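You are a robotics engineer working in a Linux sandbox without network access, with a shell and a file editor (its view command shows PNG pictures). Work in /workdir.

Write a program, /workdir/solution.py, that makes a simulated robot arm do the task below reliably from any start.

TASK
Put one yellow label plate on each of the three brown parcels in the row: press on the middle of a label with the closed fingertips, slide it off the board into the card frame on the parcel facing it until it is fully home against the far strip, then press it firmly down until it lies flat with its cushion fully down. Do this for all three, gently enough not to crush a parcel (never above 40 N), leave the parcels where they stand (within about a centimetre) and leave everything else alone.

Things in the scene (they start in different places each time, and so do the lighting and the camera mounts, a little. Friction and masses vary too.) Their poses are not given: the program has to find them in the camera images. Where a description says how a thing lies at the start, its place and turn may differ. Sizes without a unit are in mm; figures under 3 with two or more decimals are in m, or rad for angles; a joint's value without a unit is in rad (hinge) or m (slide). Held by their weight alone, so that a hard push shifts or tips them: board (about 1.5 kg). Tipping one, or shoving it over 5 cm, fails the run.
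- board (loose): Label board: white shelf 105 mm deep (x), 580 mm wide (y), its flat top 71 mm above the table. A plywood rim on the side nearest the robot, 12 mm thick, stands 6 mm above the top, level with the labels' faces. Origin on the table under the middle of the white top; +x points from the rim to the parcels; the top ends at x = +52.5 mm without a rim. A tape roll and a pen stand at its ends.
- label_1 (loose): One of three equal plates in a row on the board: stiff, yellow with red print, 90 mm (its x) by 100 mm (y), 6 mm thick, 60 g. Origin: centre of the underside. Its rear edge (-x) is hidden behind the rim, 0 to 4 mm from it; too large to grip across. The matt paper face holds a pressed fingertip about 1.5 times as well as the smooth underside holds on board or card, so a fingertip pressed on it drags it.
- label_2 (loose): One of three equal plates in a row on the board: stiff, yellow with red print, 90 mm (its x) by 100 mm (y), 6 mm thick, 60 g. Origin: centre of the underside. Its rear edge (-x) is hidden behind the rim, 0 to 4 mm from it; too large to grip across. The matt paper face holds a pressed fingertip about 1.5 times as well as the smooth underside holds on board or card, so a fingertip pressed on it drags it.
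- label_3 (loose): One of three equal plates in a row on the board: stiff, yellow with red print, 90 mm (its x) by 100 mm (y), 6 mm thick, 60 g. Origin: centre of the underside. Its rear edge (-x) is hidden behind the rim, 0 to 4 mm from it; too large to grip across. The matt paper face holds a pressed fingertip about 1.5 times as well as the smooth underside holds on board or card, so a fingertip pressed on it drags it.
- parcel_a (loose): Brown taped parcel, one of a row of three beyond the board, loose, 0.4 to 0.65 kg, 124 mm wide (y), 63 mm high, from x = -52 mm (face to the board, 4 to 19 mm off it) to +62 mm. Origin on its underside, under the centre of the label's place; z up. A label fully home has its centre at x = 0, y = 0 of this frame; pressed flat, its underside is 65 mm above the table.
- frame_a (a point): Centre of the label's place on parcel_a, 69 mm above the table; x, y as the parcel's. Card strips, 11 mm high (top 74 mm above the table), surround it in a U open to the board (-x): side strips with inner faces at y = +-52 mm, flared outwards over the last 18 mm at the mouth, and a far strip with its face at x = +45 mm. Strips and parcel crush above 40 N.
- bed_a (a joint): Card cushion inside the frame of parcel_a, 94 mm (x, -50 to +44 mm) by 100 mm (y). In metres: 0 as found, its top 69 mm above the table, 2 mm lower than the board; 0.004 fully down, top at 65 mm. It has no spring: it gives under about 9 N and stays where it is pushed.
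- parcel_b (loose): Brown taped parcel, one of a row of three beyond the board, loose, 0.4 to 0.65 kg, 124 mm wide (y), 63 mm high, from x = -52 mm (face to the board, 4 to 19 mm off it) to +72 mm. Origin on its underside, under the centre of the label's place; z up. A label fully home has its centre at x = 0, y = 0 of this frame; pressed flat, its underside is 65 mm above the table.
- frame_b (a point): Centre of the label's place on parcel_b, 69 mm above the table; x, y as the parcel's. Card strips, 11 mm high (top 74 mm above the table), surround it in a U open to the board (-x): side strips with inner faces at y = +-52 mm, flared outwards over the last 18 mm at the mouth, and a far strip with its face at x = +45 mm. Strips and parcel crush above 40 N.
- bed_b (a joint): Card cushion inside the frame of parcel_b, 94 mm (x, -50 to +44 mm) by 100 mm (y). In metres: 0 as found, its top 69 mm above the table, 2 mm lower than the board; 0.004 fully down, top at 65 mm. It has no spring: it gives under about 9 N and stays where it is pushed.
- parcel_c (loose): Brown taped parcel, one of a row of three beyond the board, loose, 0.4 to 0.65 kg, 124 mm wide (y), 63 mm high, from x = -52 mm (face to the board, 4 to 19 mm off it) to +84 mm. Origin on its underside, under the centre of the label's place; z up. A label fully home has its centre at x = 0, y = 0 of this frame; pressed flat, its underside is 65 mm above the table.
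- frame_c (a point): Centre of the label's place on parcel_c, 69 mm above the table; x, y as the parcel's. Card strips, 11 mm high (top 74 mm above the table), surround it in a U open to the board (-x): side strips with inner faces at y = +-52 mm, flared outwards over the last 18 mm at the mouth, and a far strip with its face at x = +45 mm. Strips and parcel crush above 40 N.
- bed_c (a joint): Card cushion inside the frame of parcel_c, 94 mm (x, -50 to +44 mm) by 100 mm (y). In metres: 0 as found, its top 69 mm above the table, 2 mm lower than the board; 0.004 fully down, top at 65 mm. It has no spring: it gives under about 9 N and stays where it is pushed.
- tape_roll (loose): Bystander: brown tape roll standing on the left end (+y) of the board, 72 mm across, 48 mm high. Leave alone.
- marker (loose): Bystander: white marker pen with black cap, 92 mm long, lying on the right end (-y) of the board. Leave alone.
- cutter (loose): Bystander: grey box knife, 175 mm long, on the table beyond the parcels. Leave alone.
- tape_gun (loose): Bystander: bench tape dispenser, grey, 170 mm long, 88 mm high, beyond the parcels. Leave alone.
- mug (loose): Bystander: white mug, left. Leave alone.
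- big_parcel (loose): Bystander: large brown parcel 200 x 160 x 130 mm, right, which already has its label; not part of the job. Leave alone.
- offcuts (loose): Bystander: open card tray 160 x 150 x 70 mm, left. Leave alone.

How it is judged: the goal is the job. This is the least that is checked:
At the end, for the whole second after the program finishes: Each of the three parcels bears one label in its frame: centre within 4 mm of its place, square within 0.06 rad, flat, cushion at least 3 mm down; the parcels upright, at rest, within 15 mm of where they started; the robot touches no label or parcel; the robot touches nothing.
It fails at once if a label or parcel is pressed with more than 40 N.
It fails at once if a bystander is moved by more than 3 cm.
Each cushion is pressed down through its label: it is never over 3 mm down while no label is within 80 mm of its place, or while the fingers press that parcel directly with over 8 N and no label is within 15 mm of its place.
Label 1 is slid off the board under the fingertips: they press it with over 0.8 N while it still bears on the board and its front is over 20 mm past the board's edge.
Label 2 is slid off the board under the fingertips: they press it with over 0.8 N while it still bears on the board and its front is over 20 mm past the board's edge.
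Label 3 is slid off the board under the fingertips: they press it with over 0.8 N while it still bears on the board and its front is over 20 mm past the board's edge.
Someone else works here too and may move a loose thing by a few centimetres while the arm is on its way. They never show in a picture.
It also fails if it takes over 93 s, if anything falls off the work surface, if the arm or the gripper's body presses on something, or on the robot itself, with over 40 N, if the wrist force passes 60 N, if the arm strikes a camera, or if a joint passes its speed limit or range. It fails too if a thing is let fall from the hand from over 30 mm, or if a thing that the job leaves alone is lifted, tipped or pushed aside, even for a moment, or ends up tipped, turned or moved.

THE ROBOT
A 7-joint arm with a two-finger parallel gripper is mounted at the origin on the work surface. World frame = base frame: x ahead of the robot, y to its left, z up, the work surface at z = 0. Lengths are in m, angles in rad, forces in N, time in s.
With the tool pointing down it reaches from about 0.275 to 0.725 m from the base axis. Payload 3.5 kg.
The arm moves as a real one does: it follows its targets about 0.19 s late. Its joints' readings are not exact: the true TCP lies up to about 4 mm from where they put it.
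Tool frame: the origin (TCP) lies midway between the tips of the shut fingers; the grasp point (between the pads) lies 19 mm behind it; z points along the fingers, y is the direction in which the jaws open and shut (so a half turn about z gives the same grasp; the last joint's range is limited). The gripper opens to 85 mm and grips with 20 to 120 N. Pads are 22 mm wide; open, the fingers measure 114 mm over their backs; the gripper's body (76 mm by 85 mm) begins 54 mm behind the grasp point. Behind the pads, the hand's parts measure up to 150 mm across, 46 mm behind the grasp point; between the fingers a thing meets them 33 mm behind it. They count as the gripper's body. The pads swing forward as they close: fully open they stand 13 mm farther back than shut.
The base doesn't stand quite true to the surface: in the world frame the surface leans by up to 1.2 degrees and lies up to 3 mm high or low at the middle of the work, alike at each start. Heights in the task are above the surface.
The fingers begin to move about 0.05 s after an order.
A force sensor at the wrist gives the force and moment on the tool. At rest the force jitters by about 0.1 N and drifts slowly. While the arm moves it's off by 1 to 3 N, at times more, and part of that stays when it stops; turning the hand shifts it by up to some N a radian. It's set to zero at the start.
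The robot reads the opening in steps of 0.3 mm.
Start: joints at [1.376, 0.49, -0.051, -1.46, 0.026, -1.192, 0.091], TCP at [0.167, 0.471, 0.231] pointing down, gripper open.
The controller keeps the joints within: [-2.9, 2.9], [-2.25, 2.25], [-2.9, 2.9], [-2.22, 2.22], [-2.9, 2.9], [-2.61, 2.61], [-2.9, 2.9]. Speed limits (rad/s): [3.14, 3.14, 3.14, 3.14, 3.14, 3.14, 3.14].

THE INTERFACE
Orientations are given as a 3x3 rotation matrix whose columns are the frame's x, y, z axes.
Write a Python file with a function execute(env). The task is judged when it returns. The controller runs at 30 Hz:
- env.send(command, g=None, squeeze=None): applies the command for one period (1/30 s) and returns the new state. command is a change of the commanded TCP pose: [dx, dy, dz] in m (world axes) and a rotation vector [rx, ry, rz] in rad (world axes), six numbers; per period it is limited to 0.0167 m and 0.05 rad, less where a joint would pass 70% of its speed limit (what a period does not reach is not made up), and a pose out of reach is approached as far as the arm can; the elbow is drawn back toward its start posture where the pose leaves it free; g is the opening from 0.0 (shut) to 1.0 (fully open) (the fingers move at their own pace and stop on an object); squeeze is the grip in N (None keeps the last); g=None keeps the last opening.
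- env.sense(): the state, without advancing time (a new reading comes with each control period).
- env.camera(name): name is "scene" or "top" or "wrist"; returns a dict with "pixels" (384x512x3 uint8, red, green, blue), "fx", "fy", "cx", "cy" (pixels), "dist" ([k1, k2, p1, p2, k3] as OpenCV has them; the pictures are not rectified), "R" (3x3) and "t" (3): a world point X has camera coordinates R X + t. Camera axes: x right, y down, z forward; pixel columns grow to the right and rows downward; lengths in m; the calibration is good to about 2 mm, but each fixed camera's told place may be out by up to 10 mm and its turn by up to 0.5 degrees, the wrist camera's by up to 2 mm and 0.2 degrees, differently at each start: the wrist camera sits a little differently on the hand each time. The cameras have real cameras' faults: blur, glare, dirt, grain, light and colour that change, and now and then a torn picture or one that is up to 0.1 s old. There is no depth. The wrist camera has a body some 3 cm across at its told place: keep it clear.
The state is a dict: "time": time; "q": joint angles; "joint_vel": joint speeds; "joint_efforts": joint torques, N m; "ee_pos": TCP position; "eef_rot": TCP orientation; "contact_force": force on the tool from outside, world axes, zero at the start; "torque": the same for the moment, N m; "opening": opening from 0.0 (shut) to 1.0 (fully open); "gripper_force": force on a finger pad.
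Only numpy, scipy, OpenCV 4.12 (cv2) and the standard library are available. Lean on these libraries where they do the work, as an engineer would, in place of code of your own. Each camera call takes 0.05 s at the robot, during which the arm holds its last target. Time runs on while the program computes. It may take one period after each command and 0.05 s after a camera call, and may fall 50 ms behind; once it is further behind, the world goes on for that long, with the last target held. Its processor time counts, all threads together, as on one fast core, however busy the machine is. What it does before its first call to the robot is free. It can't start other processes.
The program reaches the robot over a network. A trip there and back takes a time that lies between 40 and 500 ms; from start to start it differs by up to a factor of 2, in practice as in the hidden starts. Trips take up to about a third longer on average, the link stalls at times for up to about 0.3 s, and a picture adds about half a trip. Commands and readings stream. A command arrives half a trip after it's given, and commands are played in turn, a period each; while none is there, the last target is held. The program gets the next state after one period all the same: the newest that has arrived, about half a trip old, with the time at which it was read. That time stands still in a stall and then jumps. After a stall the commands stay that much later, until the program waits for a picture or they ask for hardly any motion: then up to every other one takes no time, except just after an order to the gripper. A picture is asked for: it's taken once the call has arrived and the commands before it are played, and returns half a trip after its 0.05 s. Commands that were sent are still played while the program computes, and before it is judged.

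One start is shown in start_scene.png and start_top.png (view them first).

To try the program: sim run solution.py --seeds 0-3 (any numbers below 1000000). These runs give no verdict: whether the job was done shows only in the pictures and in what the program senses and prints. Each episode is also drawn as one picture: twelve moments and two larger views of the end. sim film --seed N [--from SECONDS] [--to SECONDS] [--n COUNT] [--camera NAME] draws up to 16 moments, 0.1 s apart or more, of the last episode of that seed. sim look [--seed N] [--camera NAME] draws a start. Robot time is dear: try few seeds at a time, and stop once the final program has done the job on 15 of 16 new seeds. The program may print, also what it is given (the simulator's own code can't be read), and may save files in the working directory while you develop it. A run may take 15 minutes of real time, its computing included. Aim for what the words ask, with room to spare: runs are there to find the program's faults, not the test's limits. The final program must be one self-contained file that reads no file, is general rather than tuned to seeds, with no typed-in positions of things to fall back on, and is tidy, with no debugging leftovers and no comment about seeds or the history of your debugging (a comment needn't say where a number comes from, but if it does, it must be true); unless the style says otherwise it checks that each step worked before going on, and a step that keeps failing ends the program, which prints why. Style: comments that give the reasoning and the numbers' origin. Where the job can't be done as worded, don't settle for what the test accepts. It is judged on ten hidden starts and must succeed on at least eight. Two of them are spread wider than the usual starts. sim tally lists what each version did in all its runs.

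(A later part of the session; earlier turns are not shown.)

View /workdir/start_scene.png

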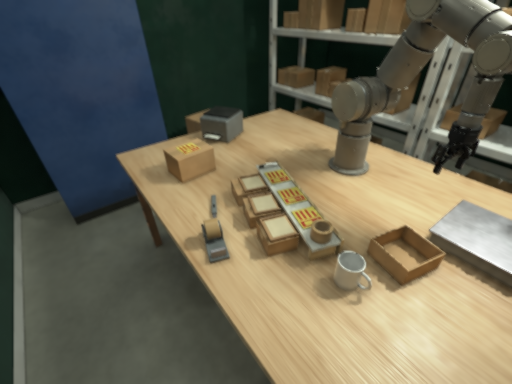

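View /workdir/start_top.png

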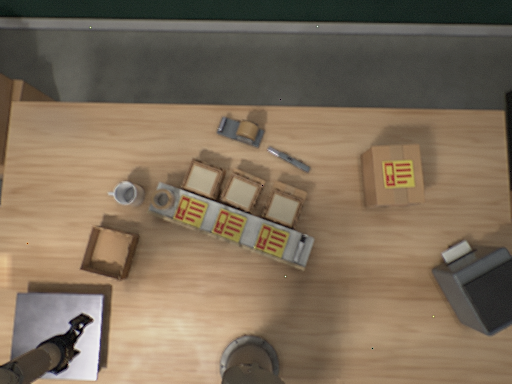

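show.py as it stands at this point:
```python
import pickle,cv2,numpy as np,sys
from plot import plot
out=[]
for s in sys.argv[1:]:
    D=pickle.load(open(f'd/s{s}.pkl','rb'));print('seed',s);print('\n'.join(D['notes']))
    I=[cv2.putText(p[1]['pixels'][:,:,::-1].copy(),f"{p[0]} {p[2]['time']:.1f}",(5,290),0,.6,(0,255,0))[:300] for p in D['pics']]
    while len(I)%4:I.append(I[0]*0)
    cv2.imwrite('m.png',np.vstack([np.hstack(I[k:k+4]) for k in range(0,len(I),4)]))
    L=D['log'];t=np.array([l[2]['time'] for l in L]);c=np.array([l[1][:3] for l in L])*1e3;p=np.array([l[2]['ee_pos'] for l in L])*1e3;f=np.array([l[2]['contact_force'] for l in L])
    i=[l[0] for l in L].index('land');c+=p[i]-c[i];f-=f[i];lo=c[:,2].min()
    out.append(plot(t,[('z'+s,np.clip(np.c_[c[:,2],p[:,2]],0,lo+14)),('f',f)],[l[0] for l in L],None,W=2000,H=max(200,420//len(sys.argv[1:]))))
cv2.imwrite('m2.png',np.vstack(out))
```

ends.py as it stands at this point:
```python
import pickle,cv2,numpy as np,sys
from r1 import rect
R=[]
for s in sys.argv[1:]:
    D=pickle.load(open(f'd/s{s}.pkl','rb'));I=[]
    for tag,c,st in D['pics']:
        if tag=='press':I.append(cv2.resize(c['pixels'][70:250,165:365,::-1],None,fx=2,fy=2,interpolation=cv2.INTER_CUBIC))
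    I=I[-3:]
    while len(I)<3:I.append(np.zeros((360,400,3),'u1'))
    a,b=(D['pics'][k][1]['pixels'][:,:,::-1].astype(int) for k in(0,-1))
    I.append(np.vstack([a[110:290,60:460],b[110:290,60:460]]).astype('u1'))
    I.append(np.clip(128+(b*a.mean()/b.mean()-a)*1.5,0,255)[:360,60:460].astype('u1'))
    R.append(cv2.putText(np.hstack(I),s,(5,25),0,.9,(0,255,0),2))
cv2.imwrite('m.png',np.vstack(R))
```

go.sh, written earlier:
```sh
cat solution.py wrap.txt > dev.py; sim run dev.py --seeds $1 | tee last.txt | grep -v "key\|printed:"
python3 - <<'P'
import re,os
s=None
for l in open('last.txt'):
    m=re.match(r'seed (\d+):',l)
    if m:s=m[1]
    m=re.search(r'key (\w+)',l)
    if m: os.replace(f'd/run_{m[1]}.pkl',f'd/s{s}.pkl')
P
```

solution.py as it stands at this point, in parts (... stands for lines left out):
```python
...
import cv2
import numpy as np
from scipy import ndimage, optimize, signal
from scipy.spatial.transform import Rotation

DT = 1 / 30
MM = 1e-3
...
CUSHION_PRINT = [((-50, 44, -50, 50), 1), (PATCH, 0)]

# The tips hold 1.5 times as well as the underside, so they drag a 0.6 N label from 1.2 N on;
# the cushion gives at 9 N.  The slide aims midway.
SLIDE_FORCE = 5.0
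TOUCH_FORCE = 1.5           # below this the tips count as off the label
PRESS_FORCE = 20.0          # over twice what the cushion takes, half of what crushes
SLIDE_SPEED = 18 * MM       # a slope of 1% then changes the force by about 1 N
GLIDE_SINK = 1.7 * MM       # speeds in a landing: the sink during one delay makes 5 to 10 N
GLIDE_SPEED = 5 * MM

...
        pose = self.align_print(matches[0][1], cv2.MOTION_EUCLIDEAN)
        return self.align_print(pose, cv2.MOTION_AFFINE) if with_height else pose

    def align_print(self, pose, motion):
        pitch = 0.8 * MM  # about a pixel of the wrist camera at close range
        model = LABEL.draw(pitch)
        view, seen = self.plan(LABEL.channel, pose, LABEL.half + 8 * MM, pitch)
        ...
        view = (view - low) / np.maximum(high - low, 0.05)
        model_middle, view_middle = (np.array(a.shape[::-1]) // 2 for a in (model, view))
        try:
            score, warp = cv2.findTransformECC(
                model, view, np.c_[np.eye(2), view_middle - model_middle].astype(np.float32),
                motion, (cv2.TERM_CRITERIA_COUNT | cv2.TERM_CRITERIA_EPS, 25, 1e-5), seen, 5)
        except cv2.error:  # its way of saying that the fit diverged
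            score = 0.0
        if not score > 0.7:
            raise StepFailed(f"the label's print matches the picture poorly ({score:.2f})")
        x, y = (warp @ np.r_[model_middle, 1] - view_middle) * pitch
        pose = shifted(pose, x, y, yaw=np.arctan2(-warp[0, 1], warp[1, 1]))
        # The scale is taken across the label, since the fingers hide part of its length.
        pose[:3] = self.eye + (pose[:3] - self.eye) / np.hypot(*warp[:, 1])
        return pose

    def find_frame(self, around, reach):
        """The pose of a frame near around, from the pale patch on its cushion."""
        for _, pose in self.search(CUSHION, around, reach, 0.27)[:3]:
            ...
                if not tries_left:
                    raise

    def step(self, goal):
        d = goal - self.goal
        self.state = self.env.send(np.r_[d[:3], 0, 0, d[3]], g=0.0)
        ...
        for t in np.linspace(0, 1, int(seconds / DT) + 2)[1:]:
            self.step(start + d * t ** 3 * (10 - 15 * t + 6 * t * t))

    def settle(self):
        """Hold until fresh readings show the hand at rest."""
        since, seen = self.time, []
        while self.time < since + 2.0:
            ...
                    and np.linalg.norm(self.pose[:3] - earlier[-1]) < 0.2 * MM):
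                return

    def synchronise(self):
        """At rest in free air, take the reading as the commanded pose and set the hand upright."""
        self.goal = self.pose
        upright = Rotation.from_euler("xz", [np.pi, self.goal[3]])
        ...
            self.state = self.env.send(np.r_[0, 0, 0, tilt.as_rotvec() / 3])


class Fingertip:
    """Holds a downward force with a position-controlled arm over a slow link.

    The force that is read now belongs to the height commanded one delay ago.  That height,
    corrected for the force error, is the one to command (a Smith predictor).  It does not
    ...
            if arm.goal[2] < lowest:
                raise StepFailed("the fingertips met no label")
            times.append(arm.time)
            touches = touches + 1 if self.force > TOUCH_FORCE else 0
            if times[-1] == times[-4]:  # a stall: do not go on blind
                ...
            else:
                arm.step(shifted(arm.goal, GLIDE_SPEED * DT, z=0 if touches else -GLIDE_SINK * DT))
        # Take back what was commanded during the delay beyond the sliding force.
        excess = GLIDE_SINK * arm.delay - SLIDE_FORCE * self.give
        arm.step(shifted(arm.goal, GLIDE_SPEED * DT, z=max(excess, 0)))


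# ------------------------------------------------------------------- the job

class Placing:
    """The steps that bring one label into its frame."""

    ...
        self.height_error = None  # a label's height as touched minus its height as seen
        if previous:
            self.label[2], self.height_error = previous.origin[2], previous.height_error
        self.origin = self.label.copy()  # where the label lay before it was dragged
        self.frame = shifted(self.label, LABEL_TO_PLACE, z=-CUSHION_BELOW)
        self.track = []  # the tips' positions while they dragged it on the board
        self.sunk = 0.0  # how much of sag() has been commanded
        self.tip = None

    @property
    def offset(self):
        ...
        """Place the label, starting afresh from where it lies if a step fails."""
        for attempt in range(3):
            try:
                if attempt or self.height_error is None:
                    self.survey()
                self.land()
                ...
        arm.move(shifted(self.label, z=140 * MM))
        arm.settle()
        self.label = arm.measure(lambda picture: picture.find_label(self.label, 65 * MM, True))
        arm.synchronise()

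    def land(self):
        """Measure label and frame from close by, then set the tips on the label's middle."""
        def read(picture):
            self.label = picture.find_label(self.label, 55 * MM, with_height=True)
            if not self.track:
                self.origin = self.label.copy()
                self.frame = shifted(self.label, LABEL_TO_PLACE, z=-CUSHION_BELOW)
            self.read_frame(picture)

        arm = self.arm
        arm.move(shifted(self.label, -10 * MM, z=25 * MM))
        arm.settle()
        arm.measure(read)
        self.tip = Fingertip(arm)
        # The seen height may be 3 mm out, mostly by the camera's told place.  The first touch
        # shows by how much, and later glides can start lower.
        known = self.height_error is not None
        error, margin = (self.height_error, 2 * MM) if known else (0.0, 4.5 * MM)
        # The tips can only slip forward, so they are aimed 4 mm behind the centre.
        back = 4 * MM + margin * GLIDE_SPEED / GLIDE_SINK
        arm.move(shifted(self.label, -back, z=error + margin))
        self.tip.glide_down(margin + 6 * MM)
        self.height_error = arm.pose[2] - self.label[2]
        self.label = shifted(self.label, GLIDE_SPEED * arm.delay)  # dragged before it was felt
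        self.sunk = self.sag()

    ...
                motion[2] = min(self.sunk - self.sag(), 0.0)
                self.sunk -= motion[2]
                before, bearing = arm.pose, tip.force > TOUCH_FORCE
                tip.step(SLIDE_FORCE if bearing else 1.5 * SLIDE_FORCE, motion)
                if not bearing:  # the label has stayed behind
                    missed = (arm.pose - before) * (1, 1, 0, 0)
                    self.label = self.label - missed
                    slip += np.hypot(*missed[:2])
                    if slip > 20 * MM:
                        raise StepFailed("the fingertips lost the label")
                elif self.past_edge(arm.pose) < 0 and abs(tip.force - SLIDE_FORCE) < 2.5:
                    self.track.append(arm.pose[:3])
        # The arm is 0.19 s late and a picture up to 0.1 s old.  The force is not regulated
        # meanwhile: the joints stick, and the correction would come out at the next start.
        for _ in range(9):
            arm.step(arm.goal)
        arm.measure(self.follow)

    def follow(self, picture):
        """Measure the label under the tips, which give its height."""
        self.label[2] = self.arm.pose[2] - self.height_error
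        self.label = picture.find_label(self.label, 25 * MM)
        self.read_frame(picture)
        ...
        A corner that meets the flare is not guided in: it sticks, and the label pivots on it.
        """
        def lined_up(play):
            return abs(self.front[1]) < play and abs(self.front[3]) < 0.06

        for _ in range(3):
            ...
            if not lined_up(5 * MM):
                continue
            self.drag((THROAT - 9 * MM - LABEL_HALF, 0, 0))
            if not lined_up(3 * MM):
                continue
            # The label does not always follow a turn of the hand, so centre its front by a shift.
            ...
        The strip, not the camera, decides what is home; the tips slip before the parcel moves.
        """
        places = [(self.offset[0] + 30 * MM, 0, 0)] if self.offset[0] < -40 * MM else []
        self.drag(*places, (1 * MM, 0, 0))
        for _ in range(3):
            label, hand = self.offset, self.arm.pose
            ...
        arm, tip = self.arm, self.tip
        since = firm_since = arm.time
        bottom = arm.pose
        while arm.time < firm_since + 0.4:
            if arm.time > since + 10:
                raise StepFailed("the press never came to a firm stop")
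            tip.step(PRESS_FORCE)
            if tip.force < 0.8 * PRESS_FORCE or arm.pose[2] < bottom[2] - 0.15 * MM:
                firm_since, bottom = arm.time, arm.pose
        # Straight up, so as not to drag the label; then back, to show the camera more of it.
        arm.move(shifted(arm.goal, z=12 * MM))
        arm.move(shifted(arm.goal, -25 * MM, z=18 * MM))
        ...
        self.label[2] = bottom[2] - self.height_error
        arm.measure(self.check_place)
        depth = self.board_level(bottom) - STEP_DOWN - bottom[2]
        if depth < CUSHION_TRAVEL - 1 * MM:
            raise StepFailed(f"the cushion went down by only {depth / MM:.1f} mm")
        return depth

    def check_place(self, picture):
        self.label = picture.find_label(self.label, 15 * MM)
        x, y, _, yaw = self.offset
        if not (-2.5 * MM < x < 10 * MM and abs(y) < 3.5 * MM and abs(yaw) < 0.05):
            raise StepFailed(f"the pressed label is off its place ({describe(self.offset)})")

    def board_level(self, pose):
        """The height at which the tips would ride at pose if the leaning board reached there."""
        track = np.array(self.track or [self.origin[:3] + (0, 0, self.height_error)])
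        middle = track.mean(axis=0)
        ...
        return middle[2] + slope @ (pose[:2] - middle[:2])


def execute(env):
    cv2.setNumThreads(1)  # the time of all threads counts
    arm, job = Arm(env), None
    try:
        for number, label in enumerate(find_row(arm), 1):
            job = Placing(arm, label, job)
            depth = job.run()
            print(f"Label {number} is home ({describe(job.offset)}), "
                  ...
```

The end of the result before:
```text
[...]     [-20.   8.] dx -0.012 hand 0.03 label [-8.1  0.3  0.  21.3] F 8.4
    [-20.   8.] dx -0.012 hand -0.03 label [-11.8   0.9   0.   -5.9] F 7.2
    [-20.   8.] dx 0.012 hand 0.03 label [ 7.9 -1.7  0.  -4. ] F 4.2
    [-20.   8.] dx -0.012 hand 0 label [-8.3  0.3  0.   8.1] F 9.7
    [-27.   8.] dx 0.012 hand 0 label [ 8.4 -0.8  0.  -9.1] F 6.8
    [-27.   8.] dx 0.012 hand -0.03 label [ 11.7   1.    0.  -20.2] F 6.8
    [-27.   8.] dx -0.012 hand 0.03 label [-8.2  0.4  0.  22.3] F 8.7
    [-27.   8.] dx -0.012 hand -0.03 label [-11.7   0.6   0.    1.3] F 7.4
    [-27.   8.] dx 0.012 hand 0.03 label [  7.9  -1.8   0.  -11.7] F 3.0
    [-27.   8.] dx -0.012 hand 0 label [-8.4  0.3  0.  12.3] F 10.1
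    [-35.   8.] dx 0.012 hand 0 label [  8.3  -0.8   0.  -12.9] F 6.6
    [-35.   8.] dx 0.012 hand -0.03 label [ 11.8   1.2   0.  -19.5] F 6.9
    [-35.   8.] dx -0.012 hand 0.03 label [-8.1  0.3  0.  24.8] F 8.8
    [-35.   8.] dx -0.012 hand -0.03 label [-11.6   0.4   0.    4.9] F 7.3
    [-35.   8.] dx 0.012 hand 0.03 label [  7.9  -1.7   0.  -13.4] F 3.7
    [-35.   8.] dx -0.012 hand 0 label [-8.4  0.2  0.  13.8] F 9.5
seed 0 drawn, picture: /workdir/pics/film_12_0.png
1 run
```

```bash
cd /workdir; cat > ed.py <<'E'
s=open('solution.py').read()
def R(a,b):
    global s
    assert s.count(a)==1,(s.count(a),a)
    s=s.replace(a,b)
def B(a,z,b):
    global s
    i=s.index(a);j=s.index(z,i);s=s[:i]+b+s[j:]
def W(): open('solution.py','w').write(s)
E
python3 - <<'E'
from ed import *
B("# the cushion gives at 9 N.","TOUCH_FORCE",'''# the cushion gives at 9 N.  On the cushion the slide aims midway.  While the board bears the
# label it can press harder, which seats the pads better.
CUSHION_FORCE = 5.0
BOARD_FORCE = 7.0
''')
R("SLIDE_SPEED = 18 * MM ","SLIDE_SPEED = 21 * MM ")
R("the sink during one delay makes 5 to 10 N","the sink during one delay makes about 10 N")
B("    def align_print","        pitch = 0.8",'''    def trace_print(self, pose, motion, points):
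        """Where points (x, y) of a label's print appear in the level plane through pose."""
''')
B("        try:\n            score, warp","                motion, (cv2",'''        warp = np.eye(3 if motion == cv2.MOTION_HOMOGRAPHY else 2, 3, dtype=np.float32)
        warp[:2, 2] = view_middle - model_middle
        try:
            score, warp = cv2.findTransformECC(
                model, view, warp,
''')
R('''warp,
                motion, (cv2''','''warp, motion,
                (cv2''')
B("        x, y = (warp @","    def find_frame",'''        warp = np.vstack([warp, (0, 0, 1)])[:3]
        pixels = cv2.perspectiveTransform(np.array([points]) / pitch + model_middle, warp)[0]
        return (pixels - view_middle) * pitch

    def align_print(self, pose, motion):
        # Turn and scale are taken across the label, since the fingers hide part of its length.
        centre, side = self.trace_print(pose, motion, [(0, 0), (0, LABEL_SIDE)])
        across = (side - centre) / LABEL_SIDE
        pose = shifted(pose, *centre, yaw=np.arctan2(-across[0], across[1]))
        pose[:3] = self.eye + (pose[:3] - self.eye) / np.hypot(*across)
        return pose

    def label_slope(self, pose):
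        """The rise (dz/dx, dz/dy) of the label at pose, from the perspective of its print."""
        grid = np.array(list(itertools.product((-10, 15, 40), (-40, 0, 40), (0,)))) * MM
        traced = self.trace_print(pose, cv2.MOTION_HOMOGRAPHY, grid[:, :2])
        rays = np.array([shifted(pose, x, y)[:3] for x, y in traced]) @ self.R.T + self.t
        _, rotation, _ = cv2.solvePnP(grid, rays[:, :2] / rays[:, 2:], np.eye(3), None)
        normal = self.R.T @ cv2.Rodrigues(rotation)[0][:, 2]
        return -normal[:2] / normal[2]

''')
B("    def step(self, goal):","    def settle",'''    def step(self, goal, rotation=0.0):
        d = goal - self.goal
        self.state = self.env.send(np.r_[d[:3], np.array([0, 0, d[3]]) + rotation], g=0.0)
        self.goal = goal

    def move(self, goal, slope=None):
        """A straight minimum-jerk move, whose peak speed stays within a period's limits.

        Given a surface's slope, and starting at rest, it also sets the hand square to that.
        """
        start, d, tilt = self.goal, goal - self.goal, np.zeros(3)
        if slope is not None:
            tilt = np.cross(np.asarray(self.state["eef_rot"])[:, 2], np.r_[slope, -1])
        length = np.linalg.norm(d[:3])
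        seconds = max(0.2, 2.7 * np.sqrt(length), length / 0.22, abs(d[3]) / 0.65)
        t = np.linspace(0, 1, int(seconds / DT) + 2)
        shares = t ** 3 * (10 - 15 * t + 6 * t * t)
        for share, increase in zip(shares[1:], np.diff(shares)):
            self.step(start + d * share, tilt * increase)

    def pause(self):
        """Hold for the arm's 0.19 s of lag and the 0.1 s by which a picture may be old."""
        for _ in range(9):
            self.step(self.goal)

''')
R('"""Hold until fresh readings show the hand at rest."""','"""After a long move, hold until fresh readings show the hand at rest."""')
B("\n    def synchronise","\n\nclass Fingertip","")
R("from scipy.spatial.transform import Rotation\n","")
R("        arm.synchronise()\n","        arm.goal = arm.pose  # at rest the two agree, but the very first reading was a few mm off\n")
R("- SLIDE_FORCE * self.give","- BOARD_FORCE * self.give")
B("class Placing:","        self.origin = self.label.copy()  #",'''class Surface:
    """What is learnt about the plane of the labels' faces, which leans with the table."""
    STEEPEST = 0.025  # the table's 1.2 degrees, and a little for the arm's own errors

    def __init__(self):
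        self.height_error = None  # a label's height as touched minus its height as seen
        self.seen = []            # the labels' positions and slopes in the close pictures
        self.slopes = []
        self.ridden = []          # the tips' positions while they dragged a label on the board

    def slope(self):
        """Least squares over the heights; the seen slopes fill in where those are bunched."""
        weight = 0.005  # m^2: a slope is seen as well as two heights 10 cm apart would give it
        lhs, rhs = weight * np.eye(2), weight * np.median(self.slopes, axis=0)
        for points in filter(None, (self.seen, self.ridden)):
            p = np.array(points) - np.mean(points, axis=0)
            lhs, rhs = lhs + p[:, :2].T @ p[:, :2], rhs + p[:, :2].T @ p[:, 2]
        slope = np.linalg.solve(lhs, rhs)
        return slope / max(np.hypot(*slope) / self.STEEPEST, 1.0)

    def level(self, pose):
        """The height at which the tips would ride at pose, going by their last 2 s of riding."""
        middle = np.mean(self.ridden[-60:], axis=0)
        return middle[2] + self.slope() @ (pose[:2] - middle[:2])


class Placing:
    """The steps that bring one label, whose pose is known roughly, into its frame."""

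    def __init__(self, arm, surface, label):
        self.arm, self.surface, self.label = arm, surface, label.copy()
        if surface.seen:
            self.label[2] = surface.seen[-1][2]
''')
R('''        self.track = []  # the tips' positions while they dragged it on the board
        self.sunk = 0.0  # how much of sag() has been commanded
''','''        self.sunk = 0.0                  # how much of sag() has been commanded
        self.touched = False
''')
R("if attempt or self.height_error is None","if attempt or not self.surface.seen")
B("            if not self.track:","        arm.move(shifted(self.label, -10",'''            if not self.touched:
                self.origin = self.label.copy()
                self.frame = shifted(self.label, LABEL_TO_PLACE, z=-CUSHION_BELOW)
                surface.slopes.append(picture.label_slope(self.label))
                surface.seen.append(self.origin[:3])
            self.read_frame(picture)

        arm, surface = self.arm, self.surface
''')
R('''        known = self.height_error is not None
        error, margin = (self.height_error, 2 * MM)''','''        known = surface.height_error is not None
        error, margin = (surface.height_error, 1.7 * MM)''')
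R('''        arm.move(shifted(self.label, -back, z=error + margin))
''','''        # The pads must lie flat: bearing on one corner, they would steer the label askew.
        arm.move(shifted(self.label, -back, z=error + margin), surface.slope())
''')
R("        self.height_error = arm.pose[2] - self.label[2]\n","        self.touched = True\n        surface.height_error = arm.pose[2] - self.label[2]\n")
R('''                tip.step(SLIDE_FORCE if bearing else 1.5 * SLIDE_FORCE, motion)
''','''                on_cushion = bearing and self.rear_past_edge() > 0
                tip.step(CUSHION_FORCE if on_cushion else BOARD_FORCE, motion)
''')
B("                elif self.past_edge(arm.pose) < 0","        arm.measure(self.follow)",'''                elif self.past_edge(arm.pose) < 0:
                    self.surface.ridden.append(arm.pose[:3])
        # No regulating at rest: the joints stick, and the correction would come out at once later.
        arm.pause()
''')
R("self.arm.pose[2] - self.height_error","self.arm.pose[2] - self.surface.height_error")
R("abs(self.front[3]) < 0.06","abs(self.front[3]) < 0.07")
R('''            if not lined_up(3 * MM):''','''            if not lined_up(4 * MM):''')
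B("        self.drag(*places, (1 * MM","    def press",'''        self.drag(*places, (0.5 * MM, 0, 0))
        for _ in range(3):
            label, hand = self.offset, self.arm.pose
            self.drag((max(label[0] + 3.5 * MM, 1.5 * MM), label[1], 0))
            x = self.offset[0]
            stayed_behind = relative(self.arm.pose, hand)[0] - (x - label[0])
            blocked = stayed_behind > 1 * MM or x - label[0] < 0.4 * MM
            # The place is known to about 1 mm: at 3 mm beyond it the parcel is giving way.
            if (blocked and self.tip.force > TOUCH_FORCE and self.looks_home()) or x > 3 * MM:
                return
        raise StepFailed(f"the label stops short of home ({describe(self.offset)})")

    def looks_home(self):
        """Whether the picture agrees, within the frame's play and the camera's errors."""
        x, y, _, yaw = self.offset
        return x > -3 * MM and abs(y) < 3.5 * MM and abs(yaw) < 0.05

''')
R("firm_since + 0.4","firm_since + 0.35")
R('''            tip.step(PRESS_FORCE)
''','''            # While the cushion yields, 1 mm/s more saves time; at the bottom it adds about 4 N.
            yielding = tip.force < 0.55 * PRESS_FORCE
            tip.step(PRESS_FORCE, np.array([0, 0, -1 * MM * DT, 0]) * yielding)
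''')
B("        # Straight up, so","        if depth <",'''        arm.move(shifted(arm.goal, z=18 * MM))
        arm.pause()
        self.label[2] = bottom[2] - self.surface.height_error
        arm.measure(self.check_place)
        depth = self.surface.level(bottom) - STEP_DOWN - bottom[2]
''')
B("        x, y, _, yaw = self.offset\n        if not (-2.5","            raise","        if not self.looks_home():\n")
B("\n    def board_level","\n\ndef execute","")
R("arm, job = Arm(env), None","arm, surface = Arm(env), Surface()")
R("Placing(arm, label, job)","Placing(arm, surface, label)")
W()
w=open('wrap.txt').read().replace("L {np.round(self.label*1e3,1)} ","").replace("rear {","sl {np.round(self.surface.slope()*1e3) if self.surface.slopes else 0} rear {");open('wrap.txt','w').write(w)
E
bash go.sh 0,4,29; python3 show.py 0 4 29 | cut -c1-175; python3 ends.py 0 4 29
```

View /workdir/m.png

View /workdir/m2.png

```text
seed 0: ran (66.97 s, 0.05 s of it while the program computed)
  peaks (forces smoothed over 0.04 s; joint_speed as a share of its limit): {'wrist_N': 28.76, 'joint_speed': 0.27}
    Label 1 is home (x -0.6 mm, y +0.3 mm, turn -0.009 rad), pressed down 4.2 mm
    Label 2 is home (x -0.5 mm, y +0.8 mm, turn -0.010 rad), pressed down 4.1 mm
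    Label 3 is home (x -1.1 mm, y -0.9 mm, turn +0.002 rad), pressed down 4.1 mm
seed 4: ran (62.23 s, 0.13 s of it while the program computed)
  peaks (forces smoothed over 0.04 s; joint_speed as a share of its limit): {'wrist_N': 25.65, 'joint_speed': 0.25}
    Label 1 is home (x -0.2 mm, y +0.0 mm, turn -0.007 rad), pressed down 4.1 mm
    Label 2 is home (x -0.6 mm, y -1.7 mm, turn -0.001 rad), pressed down 4.1 mm
    Label 3 is home (x -0.1 mm, y -0.7 mm, turn -0.012 rad), pressed down 4.1 mm
seed 29: ran (69.32 s, 0.1 s of it while the program computed)
  peaks (forces smoothed over 0.04 s; joint_speed as a share of its limit): {'wrist_N': 25.46, 'joint_speed': 0.34}
    Label 1 is home (x -0.6 mm, y +0.1 mm, turn -0.013 rad), pressed down 4.0 mm
    Label 2 is home (x -0.8 mm, y +0.0 mm, turn -0.008 rad), pressed down 4.2 mm
    Label 3 is home (x -0.7 mm, y -0.3 mm, turn -0.008 rad), pressed down 4.2 mm
seed 0 drawn, picture: /workdir/pics/film_15_0.png
seed 4 drawn, picture: /workdir/pics/film_15_4.png
seed 29 drawn, picture: /workdir/pics/film_15_29.png
3 run
seed 0
  3.9 survey     x -132.0 mm, y -8.1 mm, turn -0.017 rad dz 9.2 F [604.3  51.9  69.  -62.4] tip [ 11.2   8.8 143.   15.4] sl 0 rear -113.8 dly 0.37 sc [0.97, 0.98]
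  9.4 land       x -120.1 mm, y -5.6 mm, turn -0.041 rad dz 8.0 F [594.3  53.   71.3 -35. ] tip [-7.5 -0.1  0.5 -0.1] sl [ -2. -13.] rear -100.9 dly 0.41 sc [0.97, 0.97, 0.97]
 11.2 drag       x -101.1 mm, y -0.7 mm, turn -0.031 rad dz 7.7 F [594.4  52.9  71.3 -36.6] tip [-5.5  0.   0.5 30.3] sl [ -3. -13.] rear -82.6 dly 0.41 sc [0.95]
 12.6 drag       x -88.6 mm, y +0.3 mm, turn -0.003 rad dz 7.5 F [594.7  52.9  71.3 -36.5] tip [-5.6 -0.   0.5 32.7] sl [ -6. -13.] rear -71.1 dly 0.41 sc [0.94]
 14.1 drag       x -73.7 mm, y +0.2 mm, turn +0.004 rad dz 7.4 F [595.   52.9  71.3 -34.9] tip [-5.4  0.1  0.5 25.6] sl [ -8. -13.] rear -56.3 dly 0.41 sc [0.94]
 20.0 drag       x -0.6 mm, y +0.3 mm, turn -0.008 rad dz 4.4 F [595.   52.9  71.3 -34.9] tip [ 3.2  0.4  0.5 33.6] sl [-10. -13.] rear 17.3 dly 0.41 sc [0.94]
 21.0 drag       x -0.6 mm, y +0.2 mm, turn -0.006 rad dz 4.4 F [595.   52.9  71.3 -34.9] tip [ 6.6  0.5  0.5 39.5] sl [-10. -13.] rear 17.3 dly 0.41 sc [0.94]
 24.6 press      x -0.6 mm, y +0.3 mm, turn -0.009 rad dz 0.4 F [595.   52.9  71.3 -34.9] tip [ 6.6  0.4 15.4 42.2] sl [-10. -13.] rear 17.3 dly 0.41 sc [0.96]
 29.7 land       x -115.1 mm, y +19.8 mm, turn -0.086 rad dz 8.0 F [581.1 -96.6  72.7   3.3] tip [-6.  -0.3  0.8 -0.8] sl [-10. -12.] rear -100.9 dly 0.41 sc [0.98, 0.98, 0.98
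 31.7 drag       x -100.5 mm, y +1.2 mm, turn -0.007 rad dz 8.1 F [581.  -96.7  72.7   3.4] tip [-3.8 -1.   0.8  2.2] sl [-10. -12.] rear -88.7 dly 0.41 sc [0.98]
 33.0 drag       x -88.8 mm, y -1.4 mm, turn +0.003 rad dz 8.0 F [581.1 -96.7  72.7   4.4] tip [-4.  -0.2  0.8 -2.8] sl [-10. -12.] rear -77.2 dly 0.41 sc [0.98]
 34.6 drag       x -73.2 mm, y -0.4 mm, turn +0.006 rad dz 7.8 F [581.3 -96.7  72.7   3.9] tip [-4.3 -0.1  0.8 -3.4] sl [-10. -12.] rear -61.6 dly 0.41 sc [0.98]
 40.3 drag       x -0.4 mm, y +0.8 mm, turn -0.010 rad dz 4.7 F [581.3 -96.7  72.7   3.9] tip [ 3.7  0.8  0.8 10.1] sl [-10. -12.] rear 11.5 dly 0.41 sc [0.97]
 41.2 drag       x -0.4 mm, y +0.8 mm, turn -0.008 rad dz 4.7 F [581.3 -96.7  72.7   3.9] tip [ 7.4  1.   0.8 17.6] sl [-10. -12.] rear 11.4 dly 0.41 sc [0.97]
 44.5 press      x -0.5 mm, y +0.8 mm, turn -0.010 rad dz 0.8 F [581.3 -96.7  72.7   3.9] tip [ 7.1  0.9 15.7 20. ] sl [-10. -12.] rear 11.4 dly 0.41 sc [0.97]
 49.0 land       x -122.3 mm, y +6.5 mm, turn +0.004 rad dz 8.0 F [ 579.5 -238.8   74.7  -63.8] tip [-5.6 -0.5  0.7 -1.3] sl [-10. -12.] rear -100.9 dly 0.41 sc [0.98, 0.98, 0
 50.9 drag       x -100.5 mm, y +1.7 mm, turn +0.004 rad dz 7.8 F [ 579.5 -239.    74.7  -64.7] tip [-3.8 -0.6  0.7 -3.3] sl [-10. -12.] rear -79.2 dly 0.41 sc [0.98]
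 52.3 drag       x -88.7 mm, y +0.1 mm, turn -0.001 rad dz 7.7 F [ 579.6 -239.    74.7  -63. ] tip [-3.7 -0.6  0.7 -3.9] sl [-10. -12.] rear -67.4 dly 0.41 sc [0.98]
 53.8 drag       x -73.5 mm, y +0.0 mm, turn -0.003 rad dz 7.6 F [ 579.9 -239.1   74.7  -62.6] tip [-3.6 -0.5  0.7 -2.9] sl [-10. -12.] rear -52.0 dly 0.41 sc [0.98]
 60.1 drag       x -1.7 mm, y -0.9 mm, turn +0.009 rad dz 4.5 F [ 579.9 -239.1   74.7  -62.6] tip [  7.5  -1.5   0.7 -11.4] sl [-10. -12.] rear 19.7 dly 0.41 sc [0.97]
 61.0 drag       x -1.2 mm, y -0.9 mm, turn +0.008 rad dz 4.4 F [ 579.9 -239.1   74.7  -62.6] tip [ 10.3  -1.6   0.7 -19.3] sl [-10. -12.] rear 20.3 dly 0.41 sc [0.97]
 64.2 press      x -1.1 mm, y -0.9 mm, turn +0.002 rad dz 0.6 F [ 579.9 -239.1   74.7  -62.6] tip [ 10.3  -1.3  15.4 -13. ] sl [-10. -12.] rear 20.6 dly 0.41 sc [0.97]
seed 4
  3.5 survey     x -121.9 mm, y -9.2 mm, turn -0.005 rad dz 8.3 F [544.8  98.   69.   57.4] tip [  1.2   9.5 143.9   3.5] sl 0 rear -103.1 dly 0.33 sc [0.98, 0.98]
  8.1 land       x -119.5 mm, y +7.5 mm, turn -0.028 rad dz 8.0 F [544.9  83.9  69.6  79.5] tip [-12.7  -0.1   2.4  -0.2] sl [-12.  -6.] rear -101.2 dly 0.36 sc [0.97, 0.98, 0
  9.7 drag       x -101.4 mm, y +0.5 mm, turn +0.005 rad dz 7.8 F [545.1  83.9  69.6  79.5] tip [-11.   -0.1   2.4  -5.9] sl [-11.  -6.] rear -84.2 dly 0.34 sc [0.98]
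 11.1 drag       x -87.9 mm, y -0.2 mm, turn +0.002 rad dz 7.7 F [545.1  83.9  69.6  81.1] tip [-11.2   0.    2.4  -8.7] sl [-10.  -7.] rear -70.7 dly 0.35 sc [0.97]
 12.6 drag       x -73.4 mm, y -0.0 mm, turn +0.003 rad dz 7.5 F [545.4  83.9  69.6  81.4] tip [-11.2   0.    2.4  -9.6] sl [-10.  -7.] rear -56.0 dly 0.35 sc [0.98]
 18.0 drag       x -0.3 mm, y +0.1 mm, turn -0.005 rad dz 4.5 F [545.4  83.9  69.6  81.4] tip [-6.4 -0.2  2.4 -4.2] sl [-10.  -7.] rear 17.4 dly 0.35 sc [0.97]
 18.8 drag       x -0.1 mm, y +0.1 mm, turn -0.008 rad dz 4.5 F [545.4  83.9  69.6  81.4] tip [-3.  -0.   2.4  3.1] sl [-10.  -7.] rear 17.8 dly 0.34 sc [0.97]
 21.9 press      x -0.2 mm, y +0.0 mm, turn -0.007 rad dz 0.5 F [545.4  83.9  69.6  81.4] tip [-3.2  0.  17.6  3.1] sl [-10.  -7.] rear 17.7 dly 0.33 sc [0.97]
 26.3 land       x -120.3 mm, y -9.6 mm, turn +0.033 rad dz 8.0 F [555.1 -57.1  71.4  23.2] tip [-5.3 -0.1  2.3 -0.6] sl [-11. -11.] rear -101.3 dly 0.34 sc [0.97, 0.98, 0.98]
 28.1 drag       x -101.3 mm, y -0.4 mm, turn +0.001 rad dz 7.6 F [555.4 -57.4  71.4  22.1] tip [-3.7  0.2  2.3 -2.2] sl [-11. -12.] rear -83.4 dly 0.35 sc [0.98]
 29.4 drag       x -88.5 mm, y +2.1 mm, turn -0.002 rad dz 7.5 F [555.6 -57.4  71.4  25.2] tip [-3.8  0.1  2.3 -0.8] sl [-11. -12.] rear -70.3 dly 0.34 sc [0.98]
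 30.9 drag       x -73.6 mm, y +0.1 mm, turn +0.000 rad dz 7.3 F [556.  -57.5  71.4  23.4] tip [-3.9  0.   2.3 -1. ] sl [-11. -12.] rear -55.1 dly 0.34 sc [0.98]
 36.6 drag       x -0.6 mm, y -1.6 mm, turn +0.001 rad dz 4.3 F [556.  -57.5  71.4  23.4] tip [ 3.3 -2.1  2.3 -2.4] sl [-11. -12.] rear 17.9 dly 0.34 sc [0.97]
 37.5 drag       x -0.6 mm, y -1.6 mm, turn +0.002 rad dz 4.3 F [556.  -57.5  71.4  23.4] tip [ 6.8 -2.1  2.3 -4. ] sl [-11. -12.] rear 17.9 dly 0.35 sc [0.98]
 40.7 press      x -0.6 mm, y -1.7 mm, turn -0.001 rad dz 0.3 F [556.  -57.5  71.4  23.4] tip [ 6.6 -1.9 17.4 -1.7] sl [-11. -12.] rear 17.8 dly 0.34 sc [0.97]
 45.5 land       x -123.2 mm, y -0.8 mm, turn -0.076 rad dz 8.0 F [ 566.7 -203.8   73.3  122.9] tip [-5.  -0.2  2.2 -0.3] sl [-11. -12.] rear -101.3 dly 0.35 sc [0.97, 0.98, 0
 47.3 drag       x -101.2 mm, y +0.8 mm, turn -0.011 rad dz 7.7 F [ 567.1 -203.9   73.3  122. ] tip [-3.7 -0.2  2.2  7.7] sl [-10. -12.] rear -82.1 dly 0.34 sc [0.97]
 48.6 drag       x -88.4 mm, y +0.4 mm, turn +0.000 rad dz 7.5 F [ 567.2 -204.    73.3  124.4] tip [-3.7 -0.2  2.2  6. ] sl [-11. -12.] rear -69.9 dly 0.34 sc [0.97]
 50.0 drag       x -73.6 mm, y +0.2 mm, turn +0.000 rad dz 7.4 F [ 567.6 -204.    73.3  126. ] tip [-3.7 -0.2  2.2  4.8] sl [-11. -12.] rear -54.8 dly 0.34 sc [0.97]
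 55.7 drag       x -0.2 mm, y -0.7 mm, turn -0.007 rad dz 4.3 F [ 567.6 -204.    73.3  126. ] tip [ 3.  -0.7  2.2 14. ] sl [-11. -12.] rear 18.8 dly 0.34 sc [0.97]
 56.6 drag       x -0.2 mm, y -0.7 mm, turn -0.007 rad dz 4.2 F [ 567.6 -204.    73.3  126. ] tip [ 6.8 -0.5  2.2 20.7] sl [-11. -12.] rear 18.8 dly 0.34 sc [0.98]
 59.7 press      x -0.1 mm, y -0.7 mm, turn -0.012 rad dz 0.3 F [ 567.6 -204.    73.3  126. ] tip [ 6.8 -0.1 17.  25.8] sl [-11. -12.] rear 19.1 dly 0.34 sc [0.97]
seed 29
  4.1 survey     x -121.0 mm, y -0.5 mm, turn -0.028 rad dz 8.3 F [ 676.7   66.7   69.  -443.4] tip [  0.    1.5 143.9  26.2] sl 0 rear -103.4 dly 0.38 sc [0.98, 0.98]
 10.4 land       x -121.3 mm, y +8.2 mm, turn -0.077 rad dz 8.0 F [ 677.6   63.1   69.7 -394. ] tip [-6.1  0.1  0.2  0. ] sl [-12. -18.] rear -100.9 dly 0.43 sc [0.98, 0.98, 0
 12.2 drag       x -100.0 mm, y +1.2 mm, turn -0.008 rad dz 8.0 F [ 677.5   63.2   69.7 -393.9] tip [-4.3 -0.3  0.2  5.2] sl [-12. -18.] rear -82.6 dly 0.43 sc [0.99]
 13.6 drag       x -87.8 mm, y +0.0 mm, turn -0.003 rad dz 8.0 F [ 677.3   63.3   69.7 -388.3] tip [-4.6 -0.2  0.2  2.9] sl [-13. -17.] rear -71.0 dly 0.43 sc [0.99]
 15.2 drag       x -73.2 mm, y -0.2 mm, turn -0.001 rad dz 7.9 F [ 677.3   63.3   69.7 -389.3] tip [-4.7 -0.1  0.2  2. ] sl [-13. -17.] rear -56.5 dly 0.43 sc [0.99]
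 20.6 drag       x -0.6 mm, y +0.2 mm, turn -0.010 rad dz 5.0 F [ 677.3   63.3   69.7 -389.3] tip [ 1.2  0.   0.2 13.9] sl [-13. -17.] rear 16.3 dly 0.43 sc [0.99]
 21.6 drag       x -0.5 mm, y +0.2 mm, turn -0.012 rad dz 5.0 F [ 677.3   63.3   69.7 -389.3] tip [ 4.7  0.   0.2 25.1] sl [-13. -17.] rear 16.4 dly 0.43 sc [0.99]
 24.7 press      x -0.6 mm, y +0.1 mm, turn -0.013 rad dz 1.4 F [ 677.3   63.3   69.7 -389.3] tip [ 4.6  0.1 14.3 25.5] sl [-13. -17.] rear 16.3 dly 0.43 sc [0.99]
 29.7 land       x -124.0 mm, y -6.4 mm, turn +0.016 rad dz 8.0 F [ 610.2  -76.9   72.2 -475.3] tip [-5.7  0.   0.2 -0.1] sl [-11. -13.] rear -100.8 dly 0.43 sc [0.98, 0.99, 0
 31.6 drag       x -101.1 mm, y -1.0 mm, turn -0.001 rad dz 7.8 F [ 610.4  -77.2   72.2 -474.3] tip [-4.2  0.   0.2 -2.4] sl [-10. -13.] rear -78.4 dly 0.43 sc [0.99]
 33.1 drag       x -88.0 mm, y +0.4 mm, turn -0.004 rad dz 7.7 F [ 610.1  -77.1   72.2 -472.5] tip [-4.2 -0.   0.2 -1.3] sl [-10. -13.] rear -65.5 dly 0.43 sc [0.99]
 34.6 drag       x -73.3 mm, y +0.1 mm, turn -0.001 rad dz 7.7 F [ 610.2  -77.1   72.2 -473.4] tip [-4.2 -0.   0.2 -2.6] sl [-10. -13.] rear -50.7 dly 0.43 sc [0.99]
 41.6 drag       x -1.9 mm, y +0.0 mm, turn -0.005 rad dz 4.7 F [ 610.2  -77.1   72.2 -473.4] tip [11.7  2.5  0.2  5. ] sl [-11. -13.] rear 20.5 dly 0.42 sc [0.99]
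 42.6 drag       x -1.0 mm, y +0.1 mm, turn -0.006 rad dz 4.6 F [ 610.2  -77.1   72.2 -473.4] tip [14.   2.6  0.2 10.3] sl [-11. -13.] rear 21.3 dly 0.43 sc [0.99]
 45.8 press      x -0.8 mm, y +0.0 mm, turn -0.008 rad dz 1.2 F [ 610.2  -77.1   72.2 -473.4] tip [13.9  2.4 15.2 13. ] sl [-11. -13.] rear 21.4 dly 0.43 sc [0.98]
 50.7 land       x -123.2 mm, y -7.0 mm, turn -0.031 rad dz 8.0 F [ 545.1 -207.7   74.7 -435.1] tip [-5.9  0.3  0.2  0.7] sl [-10. -13.] rear -100.9 dly 0.43 sc [0.98, 0.99, 0
 52.6 drag       x -102.0 mm, y -0.9 mm, turn -0.005 rad dz 7.8 F [ 545.3 -207.9   74.7 -434.9] tip [-3.5  0.3  0.2  1.3] sl [-10. -13.] rear -80.8 dly 0.43 sc [0.99]
 54.0 drag       x -87.9 mm, y +0.6 mm, turn -0.000 rad dz 7.7 F [ 545.1 -207.9   74.7 -432.4] tip [-3.9  0.2  0.2 -0.6] sl [-10. -13.] rear -67.3 dly 0.42 sc [0.99]
 55.6 drag       x -73.4 mm, y +0.1 mm, turn -0.001 rad dz 7.6 F [ 545.3 -207.9   74.7 -431.4] tip [-3.9  0.2  0.2 -0.2] sl [-10. -12.] rear -52.7 dly 0.42 sc [0.99]
 61.6 drag       x -4.7 mm, y -0.0 mm, turn -0.007 rad dz 5.1 F [ 545.3 -207.9   74.7 -431.4] tip [9.9 0.9 0.2 8. ] sl [-10. -12.] rear 16.3 dly 0.42 sc [0.99]
 63.2 drag       x -0.8 mm, y -0.2 mm, turn -0.008 rad dz 4.7 F [ 545.3 -207.9   74.7 -431.4] tip [12.7  1.   0.2 14.9] sl [-10. -12.] rear 20.3 dly 0.42 sc [0.99]
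 66.5 press      x -0.7 mm, y -0.3 mm, turn -0.008 rad dz 1.1 F [ 545.3 -207.9   74.7 -431.4] tip [12.7  1.3 14.9 16.1] sl [-10. -12.] rear 20.3 dly 0.42 sc [0.99]
```

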